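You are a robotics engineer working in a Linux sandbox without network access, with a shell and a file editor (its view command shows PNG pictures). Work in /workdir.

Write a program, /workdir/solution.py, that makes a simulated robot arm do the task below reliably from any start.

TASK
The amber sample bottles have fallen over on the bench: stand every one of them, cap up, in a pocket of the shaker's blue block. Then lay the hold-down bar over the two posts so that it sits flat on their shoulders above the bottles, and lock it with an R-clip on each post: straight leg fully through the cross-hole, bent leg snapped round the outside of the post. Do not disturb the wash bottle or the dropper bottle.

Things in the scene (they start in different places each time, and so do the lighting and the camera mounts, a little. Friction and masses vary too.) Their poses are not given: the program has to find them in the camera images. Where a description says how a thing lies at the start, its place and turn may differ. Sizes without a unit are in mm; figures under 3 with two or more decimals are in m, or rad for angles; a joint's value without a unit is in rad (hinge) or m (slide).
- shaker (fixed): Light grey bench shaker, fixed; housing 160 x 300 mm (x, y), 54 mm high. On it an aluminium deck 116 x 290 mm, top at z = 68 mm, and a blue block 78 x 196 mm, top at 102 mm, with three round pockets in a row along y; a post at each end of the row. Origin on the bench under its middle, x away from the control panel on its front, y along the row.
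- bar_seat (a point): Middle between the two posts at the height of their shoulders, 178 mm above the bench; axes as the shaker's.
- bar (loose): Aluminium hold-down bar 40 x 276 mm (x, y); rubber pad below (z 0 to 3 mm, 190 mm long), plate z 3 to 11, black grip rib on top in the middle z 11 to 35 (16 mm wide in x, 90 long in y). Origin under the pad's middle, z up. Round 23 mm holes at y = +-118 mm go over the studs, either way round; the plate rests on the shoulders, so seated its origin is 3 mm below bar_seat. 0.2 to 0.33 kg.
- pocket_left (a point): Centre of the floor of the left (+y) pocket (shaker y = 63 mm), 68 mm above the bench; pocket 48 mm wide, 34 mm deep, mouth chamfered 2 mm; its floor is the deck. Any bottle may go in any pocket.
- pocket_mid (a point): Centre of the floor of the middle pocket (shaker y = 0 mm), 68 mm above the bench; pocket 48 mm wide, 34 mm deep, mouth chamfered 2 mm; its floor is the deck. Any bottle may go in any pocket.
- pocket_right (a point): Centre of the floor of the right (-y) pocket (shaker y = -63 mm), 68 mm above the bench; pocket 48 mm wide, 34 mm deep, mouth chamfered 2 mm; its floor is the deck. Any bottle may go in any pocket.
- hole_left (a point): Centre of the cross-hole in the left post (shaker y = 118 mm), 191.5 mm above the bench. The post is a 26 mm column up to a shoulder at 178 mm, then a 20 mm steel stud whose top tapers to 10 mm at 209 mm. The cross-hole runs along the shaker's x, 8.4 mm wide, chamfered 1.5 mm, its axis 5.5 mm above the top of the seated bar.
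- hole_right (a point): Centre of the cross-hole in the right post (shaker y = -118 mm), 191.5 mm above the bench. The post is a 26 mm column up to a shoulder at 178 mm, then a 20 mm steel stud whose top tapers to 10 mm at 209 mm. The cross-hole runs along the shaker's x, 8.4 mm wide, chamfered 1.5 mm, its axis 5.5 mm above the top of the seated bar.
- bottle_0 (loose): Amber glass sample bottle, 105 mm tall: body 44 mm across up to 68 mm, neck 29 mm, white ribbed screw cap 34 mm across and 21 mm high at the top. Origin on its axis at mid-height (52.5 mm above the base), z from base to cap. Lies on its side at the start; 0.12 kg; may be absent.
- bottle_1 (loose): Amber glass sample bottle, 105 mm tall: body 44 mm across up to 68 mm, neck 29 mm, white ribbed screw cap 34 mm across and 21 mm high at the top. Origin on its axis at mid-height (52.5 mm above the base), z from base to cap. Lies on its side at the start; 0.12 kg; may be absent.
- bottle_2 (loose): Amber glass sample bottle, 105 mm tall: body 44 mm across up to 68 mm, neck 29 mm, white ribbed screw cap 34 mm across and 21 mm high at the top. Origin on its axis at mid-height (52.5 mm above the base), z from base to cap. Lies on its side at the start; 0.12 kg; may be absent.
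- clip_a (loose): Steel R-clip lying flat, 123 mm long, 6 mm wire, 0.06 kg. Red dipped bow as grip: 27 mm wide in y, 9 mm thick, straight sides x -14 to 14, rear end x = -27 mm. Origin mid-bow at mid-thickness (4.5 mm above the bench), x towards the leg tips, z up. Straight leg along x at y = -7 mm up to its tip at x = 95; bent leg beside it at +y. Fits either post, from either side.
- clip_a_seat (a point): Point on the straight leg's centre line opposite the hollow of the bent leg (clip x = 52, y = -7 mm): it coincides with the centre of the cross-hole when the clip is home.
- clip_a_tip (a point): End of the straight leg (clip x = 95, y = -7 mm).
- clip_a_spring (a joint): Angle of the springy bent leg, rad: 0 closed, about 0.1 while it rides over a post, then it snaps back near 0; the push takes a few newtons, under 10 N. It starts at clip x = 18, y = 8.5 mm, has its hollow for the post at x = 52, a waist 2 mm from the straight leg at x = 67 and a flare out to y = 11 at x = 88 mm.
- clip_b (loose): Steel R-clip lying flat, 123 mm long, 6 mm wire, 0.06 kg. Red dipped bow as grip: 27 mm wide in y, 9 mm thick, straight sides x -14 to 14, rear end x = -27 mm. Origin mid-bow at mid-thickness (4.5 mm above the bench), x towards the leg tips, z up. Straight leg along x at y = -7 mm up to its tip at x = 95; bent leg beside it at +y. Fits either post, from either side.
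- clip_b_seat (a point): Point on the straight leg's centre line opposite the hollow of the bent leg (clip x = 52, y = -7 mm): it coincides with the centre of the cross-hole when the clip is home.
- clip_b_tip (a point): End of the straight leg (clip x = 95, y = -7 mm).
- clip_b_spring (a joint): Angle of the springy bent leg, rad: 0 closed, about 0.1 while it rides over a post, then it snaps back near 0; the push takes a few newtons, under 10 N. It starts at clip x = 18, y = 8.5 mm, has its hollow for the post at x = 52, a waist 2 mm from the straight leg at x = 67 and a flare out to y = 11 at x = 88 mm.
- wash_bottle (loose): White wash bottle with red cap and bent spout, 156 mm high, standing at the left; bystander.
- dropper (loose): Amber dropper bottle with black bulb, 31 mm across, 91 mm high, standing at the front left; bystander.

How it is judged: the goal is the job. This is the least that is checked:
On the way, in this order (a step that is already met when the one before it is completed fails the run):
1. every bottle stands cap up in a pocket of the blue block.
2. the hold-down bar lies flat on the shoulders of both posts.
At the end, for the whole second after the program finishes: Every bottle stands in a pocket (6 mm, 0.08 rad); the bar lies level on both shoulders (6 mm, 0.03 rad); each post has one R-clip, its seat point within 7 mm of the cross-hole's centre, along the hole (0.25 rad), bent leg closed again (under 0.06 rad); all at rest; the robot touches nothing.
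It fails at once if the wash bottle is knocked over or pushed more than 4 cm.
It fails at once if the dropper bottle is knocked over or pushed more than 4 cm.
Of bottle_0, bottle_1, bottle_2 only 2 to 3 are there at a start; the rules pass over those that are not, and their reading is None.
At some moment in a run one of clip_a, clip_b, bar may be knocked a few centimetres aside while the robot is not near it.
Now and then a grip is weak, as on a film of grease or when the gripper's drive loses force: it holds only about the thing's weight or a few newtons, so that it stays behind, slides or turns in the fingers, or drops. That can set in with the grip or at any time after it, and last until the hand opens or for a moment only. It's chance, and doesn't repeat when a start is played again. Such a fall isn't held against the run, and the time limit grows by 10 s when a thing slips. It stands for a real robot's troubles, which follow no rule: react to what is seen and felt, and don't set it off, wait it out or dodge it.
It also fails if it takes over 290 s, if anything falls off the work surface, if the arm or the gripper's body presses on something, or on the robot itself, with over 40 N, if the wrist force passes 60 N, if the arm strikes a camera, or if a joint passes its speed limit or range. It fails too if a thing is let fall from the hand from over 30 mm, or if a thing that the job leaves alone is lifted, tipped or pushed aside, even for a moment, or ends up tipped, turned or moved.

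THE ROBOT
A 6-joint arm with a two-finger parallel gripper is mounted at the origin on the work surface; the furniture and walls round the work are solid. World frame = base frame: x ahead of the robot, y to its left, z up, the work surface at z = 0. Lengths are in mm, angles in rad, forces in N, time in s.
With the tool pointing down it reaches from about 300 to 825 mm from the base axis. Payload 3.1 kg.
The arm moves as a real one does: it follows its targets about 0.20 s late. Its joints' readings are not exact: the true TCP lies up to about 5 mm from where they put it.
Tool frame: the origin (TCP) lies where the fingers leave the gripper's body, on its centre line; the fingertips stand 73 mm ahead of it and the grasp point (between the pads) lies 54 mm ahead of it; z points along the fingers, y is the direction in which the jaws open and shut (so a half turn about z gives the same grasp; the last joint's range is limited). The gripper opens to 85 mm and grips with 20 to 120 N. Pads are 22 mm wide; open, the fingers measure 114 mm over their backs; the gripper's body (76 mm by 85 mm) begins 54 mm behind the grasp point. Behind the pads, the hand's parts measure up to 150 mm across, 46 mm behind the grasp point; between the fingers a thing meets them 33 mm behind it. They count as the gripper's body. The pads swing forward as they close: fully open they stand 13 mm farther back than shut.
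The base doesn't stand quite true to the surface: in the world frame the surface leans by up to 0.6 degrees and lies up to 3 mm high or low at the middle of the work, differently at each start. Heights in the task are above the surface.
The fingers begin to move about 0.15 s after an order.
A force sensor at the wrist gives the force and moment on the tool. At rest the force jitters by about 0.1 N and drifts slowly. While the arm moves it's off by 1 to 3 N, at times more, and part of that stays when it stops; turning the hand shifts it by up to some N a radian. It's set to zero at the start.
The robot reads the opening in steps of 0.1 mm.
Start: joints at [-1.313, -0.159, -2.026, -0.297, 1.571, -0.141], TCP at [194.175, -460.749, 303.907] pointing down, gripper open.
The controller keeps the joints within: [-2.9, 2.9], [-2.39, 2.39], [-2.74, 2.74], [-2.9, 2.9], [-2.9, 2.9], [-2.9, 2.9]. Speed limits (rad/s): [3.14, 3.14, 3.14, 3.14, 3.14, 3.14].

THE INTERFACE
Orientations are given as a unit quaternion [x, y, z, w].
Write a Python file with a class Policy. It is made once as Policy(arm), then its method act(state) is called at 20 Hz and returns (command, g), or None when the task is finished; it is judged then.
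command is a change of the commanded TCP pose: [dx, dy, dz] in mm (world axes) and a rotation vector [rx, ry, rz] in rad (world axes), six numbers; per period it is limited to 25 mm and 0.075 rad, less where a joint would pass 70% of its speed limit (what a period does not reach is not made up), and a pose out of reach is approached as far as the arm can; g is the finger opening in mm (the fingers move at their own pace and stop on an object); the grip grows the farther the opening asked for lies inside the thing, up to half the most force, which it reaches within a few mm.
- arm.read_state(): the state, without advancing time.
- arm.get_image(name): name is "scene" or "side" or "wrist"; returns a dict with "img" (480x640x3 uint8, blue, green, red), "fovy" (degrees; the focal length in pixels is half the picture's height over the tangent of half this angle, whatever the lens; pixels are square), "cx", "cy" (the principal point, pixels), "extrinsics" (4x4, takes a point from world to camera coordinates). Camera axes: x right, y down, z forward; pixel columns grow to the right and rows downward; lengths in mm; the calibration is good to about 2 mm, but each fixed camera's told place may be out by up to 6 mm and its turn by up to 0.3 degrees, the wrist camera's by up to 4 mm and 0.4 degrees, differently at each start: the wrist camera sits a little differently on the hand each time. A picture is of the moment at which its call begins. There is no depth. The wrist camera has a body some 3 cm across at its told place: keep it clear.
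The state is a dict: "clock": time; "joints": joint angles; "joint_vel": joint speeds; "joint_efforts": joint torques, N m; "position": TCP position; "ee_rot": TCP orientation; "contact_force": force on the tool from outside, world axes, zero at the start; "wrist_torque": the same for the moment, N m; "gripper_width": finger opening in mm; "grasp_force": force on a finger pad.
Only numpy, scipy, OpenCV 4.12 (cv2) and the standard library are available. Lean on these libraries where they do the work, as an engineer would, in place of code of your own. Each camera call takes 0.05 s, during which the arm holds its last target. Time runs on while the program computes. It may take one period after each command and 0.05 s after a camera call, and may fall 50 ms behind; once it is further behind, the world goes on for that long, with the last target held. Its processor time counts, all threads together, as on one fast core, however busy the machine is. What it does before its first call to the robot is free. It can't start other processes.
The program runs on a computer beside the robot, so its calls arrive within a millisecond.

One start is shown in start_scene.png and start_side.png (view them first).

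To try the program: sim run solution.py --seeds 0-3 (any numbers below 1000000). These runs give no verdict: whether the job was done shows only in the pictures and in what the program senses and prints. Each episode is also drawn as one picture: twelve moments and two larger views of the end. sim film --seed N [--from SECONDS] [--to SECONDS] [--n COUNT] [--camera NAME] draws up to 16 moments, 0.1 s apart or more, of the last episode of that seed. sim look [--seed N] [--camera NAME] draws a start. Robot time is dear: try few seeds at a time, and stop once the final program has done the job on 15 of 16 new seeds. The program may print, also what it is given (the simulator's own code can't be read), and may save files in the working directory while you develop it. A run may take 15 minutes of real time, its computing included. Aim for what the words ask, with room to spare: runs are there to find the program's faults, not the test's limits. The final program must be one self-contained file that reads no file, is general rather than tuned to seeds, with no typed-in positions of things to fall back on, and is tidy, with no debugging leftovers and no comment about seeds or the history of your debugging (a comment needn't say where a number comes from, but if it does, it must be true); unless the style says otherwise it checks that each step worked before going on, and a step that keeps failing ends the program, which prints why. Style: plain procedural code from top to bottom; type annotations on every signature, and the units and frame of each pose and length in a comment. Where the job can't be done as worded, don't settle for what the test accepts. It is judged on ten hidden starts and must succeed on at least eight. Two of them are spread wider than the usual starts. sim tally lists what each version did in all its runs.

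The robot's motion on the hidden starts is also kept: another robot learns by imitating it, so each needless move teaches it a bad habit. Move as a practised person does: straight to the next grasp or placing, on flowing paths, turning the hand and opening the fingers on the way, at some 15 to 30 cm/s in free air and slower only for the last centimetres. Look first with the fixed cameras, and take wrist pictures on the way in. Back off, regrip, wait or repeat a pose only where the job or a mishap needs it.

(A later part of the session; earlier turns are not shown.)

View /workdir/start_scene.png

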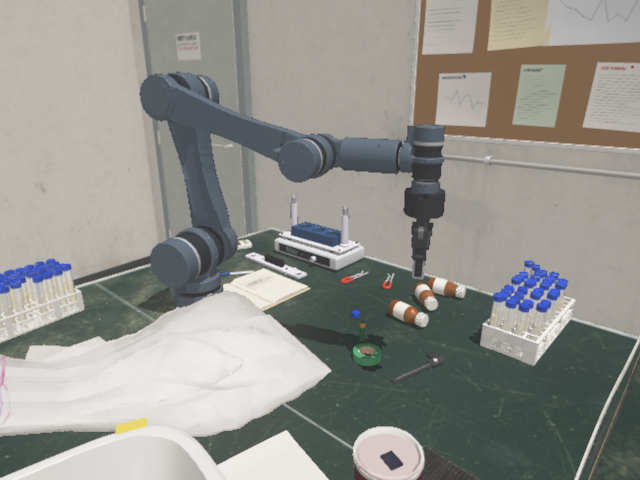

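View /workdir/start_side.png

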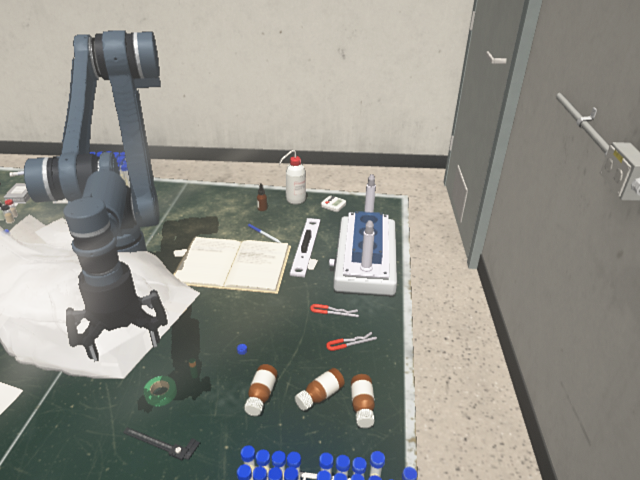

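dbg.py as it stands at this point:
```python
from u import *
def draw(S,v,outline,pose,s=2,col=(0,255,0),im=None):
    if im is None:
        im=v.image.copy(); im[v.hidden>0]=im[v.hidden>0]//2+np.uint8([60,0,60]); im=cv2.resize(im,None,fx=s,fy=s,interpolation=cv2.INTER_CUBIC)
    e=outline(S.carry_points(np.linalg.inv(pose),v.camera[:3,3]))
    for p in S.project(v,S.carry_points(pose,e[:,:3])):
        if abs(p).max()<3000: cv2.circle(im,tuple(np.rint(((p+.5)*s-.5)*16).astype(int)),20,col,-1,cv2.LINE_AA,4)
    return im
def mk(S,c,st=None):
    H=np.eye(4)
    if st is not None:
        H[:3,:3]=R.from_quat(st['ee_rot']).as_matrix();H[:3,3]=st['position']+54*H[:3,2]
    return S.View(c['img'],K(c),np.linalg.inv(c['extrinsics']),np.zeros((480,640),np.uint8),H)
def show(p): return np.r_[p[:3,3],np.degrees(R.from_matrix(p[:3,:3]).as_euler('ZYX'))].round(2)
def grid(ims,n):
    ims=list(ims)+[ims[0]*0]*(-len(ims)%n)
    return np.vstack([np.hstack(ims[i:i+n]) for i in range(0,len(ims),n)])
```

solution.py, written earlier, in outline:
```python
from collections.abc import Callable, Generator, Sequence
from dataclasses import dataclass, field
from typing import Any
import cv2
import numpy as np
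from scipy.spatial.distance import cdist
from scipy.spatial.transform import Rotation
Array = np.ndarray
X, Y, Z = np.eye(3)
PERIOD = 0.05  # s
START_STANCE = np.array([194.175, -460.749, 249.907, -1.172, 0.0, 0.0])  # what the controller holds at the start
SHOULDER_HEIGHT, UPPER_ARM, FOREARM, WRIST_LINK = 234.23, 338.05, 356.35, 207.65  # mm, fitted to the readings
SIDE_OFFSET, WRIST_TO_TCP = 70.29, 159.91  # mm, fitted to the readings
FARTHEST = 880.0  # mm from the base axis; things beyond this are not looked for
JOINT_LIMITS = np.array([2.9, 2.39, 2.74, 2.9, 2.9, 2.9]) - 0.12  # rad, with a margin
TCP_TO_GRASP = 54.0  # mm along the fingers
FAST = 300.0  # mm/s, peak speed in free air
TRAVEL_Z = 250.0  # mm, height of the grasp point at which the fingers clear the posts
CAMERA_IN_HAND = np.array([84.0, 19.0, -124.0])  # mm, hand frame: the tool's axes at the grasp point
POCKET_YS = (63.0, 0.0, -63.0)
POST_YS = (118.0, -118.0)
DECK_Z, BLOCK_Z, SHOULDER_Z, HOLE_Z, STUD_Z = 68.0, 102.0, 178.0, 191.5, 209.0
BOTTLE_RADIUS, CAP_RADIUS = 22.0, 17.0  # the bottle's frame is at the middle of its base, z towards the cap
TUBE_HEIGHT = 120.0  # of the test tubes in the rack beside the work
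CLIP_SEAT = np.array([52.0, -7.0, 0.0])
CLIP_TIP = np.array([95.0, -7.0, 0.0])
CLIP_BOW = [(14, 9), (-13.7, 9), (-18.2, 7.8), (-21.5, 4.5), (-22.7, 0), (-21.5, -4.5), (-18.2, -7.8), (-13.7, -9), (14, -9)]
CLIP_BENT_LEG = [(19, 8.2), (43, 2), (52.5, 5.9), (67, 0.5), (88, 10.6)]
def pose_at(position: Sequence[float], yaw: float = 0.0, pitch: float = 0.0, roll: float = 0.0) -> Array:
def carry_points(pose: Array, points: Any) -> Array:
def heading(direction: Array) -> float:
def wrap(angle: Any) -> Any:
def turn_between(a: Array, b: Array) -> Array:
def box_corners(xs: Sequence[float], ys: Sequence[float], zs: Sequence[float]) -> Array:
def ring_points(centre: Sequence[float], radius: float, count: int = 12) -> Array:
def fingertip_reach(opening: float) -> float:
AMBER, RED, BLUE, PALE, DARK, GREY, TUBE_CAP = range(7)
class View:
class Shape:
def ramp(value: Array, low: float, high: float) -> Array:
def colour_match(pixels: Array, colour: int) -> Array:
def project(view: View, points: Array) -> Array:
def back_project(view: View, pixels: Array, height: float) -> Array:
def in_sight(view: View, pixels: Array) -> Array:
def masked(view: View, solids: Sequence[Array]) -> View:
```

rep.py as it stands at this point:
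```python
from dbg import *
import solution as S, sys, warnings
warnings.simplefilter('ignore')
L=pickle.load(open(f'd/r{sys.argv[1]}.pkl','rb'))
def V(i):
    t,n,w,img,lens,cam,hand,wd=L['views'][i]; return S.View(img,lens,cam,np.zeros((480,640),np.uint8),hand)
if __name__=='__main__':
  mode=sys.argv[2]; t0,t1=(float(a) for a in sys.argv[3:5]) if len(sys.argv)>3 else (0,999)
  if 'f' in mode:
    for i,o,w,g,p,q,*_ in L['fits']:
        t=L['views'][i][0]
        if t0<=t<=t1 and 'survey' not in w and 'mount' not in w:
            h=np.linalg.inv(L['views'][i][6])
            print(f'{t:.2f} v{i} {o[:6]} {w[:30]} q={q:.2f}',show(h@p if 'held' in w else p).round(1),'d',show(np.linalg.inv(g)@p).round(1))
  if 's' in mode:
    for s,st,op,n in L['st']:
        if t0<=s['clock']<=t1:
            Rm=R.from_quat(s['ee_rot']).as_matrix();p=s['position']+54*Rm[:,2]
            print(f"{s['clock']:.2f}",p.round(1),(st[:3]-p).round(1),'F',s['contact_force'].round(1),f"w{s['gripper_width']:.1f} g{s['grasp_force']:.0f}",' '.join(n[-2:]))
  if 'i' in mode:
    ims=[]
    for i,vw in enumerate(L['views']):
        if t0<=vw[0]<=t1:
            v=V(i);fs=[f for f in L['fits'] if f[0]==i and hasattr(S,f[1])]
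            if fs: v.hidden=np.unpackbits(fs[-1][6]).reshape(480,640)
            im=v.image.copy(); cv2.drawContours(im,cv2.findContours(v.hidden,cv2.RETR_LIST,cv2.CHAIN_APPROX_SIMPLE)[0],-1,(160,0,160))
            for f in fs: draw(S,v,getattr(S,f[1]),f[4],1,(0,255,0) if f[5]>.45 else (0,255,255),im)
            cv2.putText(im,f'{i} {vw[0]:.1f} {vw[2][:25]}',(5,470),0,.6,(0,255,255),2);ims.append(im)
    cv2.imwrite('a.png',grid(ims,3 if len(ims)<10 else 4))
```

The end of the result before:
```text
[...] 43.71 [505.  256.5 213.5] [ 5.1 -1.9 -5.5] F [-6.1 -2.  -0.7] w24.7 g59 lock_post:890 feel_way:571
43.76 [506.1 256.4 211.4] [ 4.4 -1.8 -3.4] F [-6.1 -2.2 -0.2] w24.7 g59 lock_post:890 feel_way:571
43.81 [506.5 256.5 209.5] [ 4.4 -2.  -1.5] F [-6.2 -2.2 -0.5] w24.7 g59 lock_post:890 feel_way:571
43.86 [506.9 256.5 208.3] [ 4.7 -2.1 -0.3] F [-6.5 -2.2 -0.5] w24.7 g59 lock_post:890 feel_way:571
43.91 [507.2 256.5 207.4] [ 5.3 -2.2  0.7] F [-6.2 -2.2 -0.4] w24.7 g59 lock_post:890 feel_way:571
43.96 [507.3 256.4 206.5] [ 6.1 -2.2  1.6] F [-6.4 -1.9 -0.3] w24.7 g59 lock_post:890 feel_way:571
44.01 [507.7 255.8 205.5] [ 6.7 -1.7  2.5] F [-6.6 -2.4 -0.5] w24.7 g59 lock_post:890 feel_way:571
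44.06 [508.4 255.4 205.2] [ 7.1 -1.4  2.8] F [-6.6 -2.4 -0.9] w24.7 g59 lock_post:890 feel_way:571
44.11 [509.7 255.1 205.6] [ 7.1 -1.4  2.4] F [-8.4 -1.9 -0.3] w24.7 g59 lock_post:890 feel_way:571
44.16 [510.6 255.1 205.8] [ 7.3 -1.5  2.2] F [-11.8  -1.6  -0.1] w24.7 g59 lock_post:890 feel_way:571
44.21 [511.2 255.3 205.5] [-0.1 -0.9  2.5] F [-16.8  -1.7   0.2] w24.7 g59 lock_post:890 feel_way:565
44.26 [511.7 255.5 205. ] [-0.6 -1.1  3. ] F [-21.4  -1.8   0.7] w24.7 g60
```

```bash
cd /workdir; cat > t5.py <<'E'
from dbg import *
import solution as S,sys
from scipy.optimize import least_squares
L=pickle.load(open(f'd/r{sys.argv[1]}.pkl','rb'))
t=np.array([s[0]['clock'] for s in L['st']]);q=np.array([s[0]['joints'] for s in L['st']]);c=np.array([S.solve_arm(S.hand_pose(s[1]))[0] for s in L['st']])
tt=np.arange(0,t[-1],.01); ci=c[np.clip(np.searchsorted(t,tt+1e-6)-1,0,None)]
from scipy.signal import lfilter
def model(p):
    d,tau=p; x=np.array([np.interp(tt-d,tt,ci[:,j]) for j in range(6)]).T; a=np.exp(-.01/tau)
    y=lfilter([1-a],[1,-a],x-x[0],axis=0)+x[0]
    return np.array([np.interp(t,tt,y[:,j]) for j in range(6)]).T
s=least_squares(lambda p:(model(p)-q).ravel(),[.12,.08],loss='soft_l1',f_scale=.002);print(s.x);m=model(s.x);e=q-m
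im=np.full((1500,2000,3),255,'uint8');t0,t1=float(sys.argv[2]),float(sys.argv[3])
for j in range(6):
    y0=125+250*j;cv2.line(im,(0,y0),(2000,y0),(150,150,150));cv2.line(im,(0,y0-50),(2000,y0-50),(220,220,220));cv2.line(im,(0,y0+50),(2000,y0+50),(220,220,220))
    X=(t-t0)/(t1-t0)*2000
    cv2.polylines(im,[np.c_[X,y0-e[:,j]*5000].astype('int32')],False,(0,0,255),2)
    cv2.polylines(im,[np.c_[X,y0-np.gradient(m[:,j],t)*200].astype('int32')],False,(255,0,0),1)
for k in range(int(t0),int(t1)): cv2.putText(im,str(k),(int((k-t0)/(t1-t0)*2000),20),0,.6,(0,0,0))
cv2.imwrite('a.png',im)
E
python3 t5.py 09742 30 44.3
```

View /workdir/a.png

```text
[0.107 0.12 ]
```

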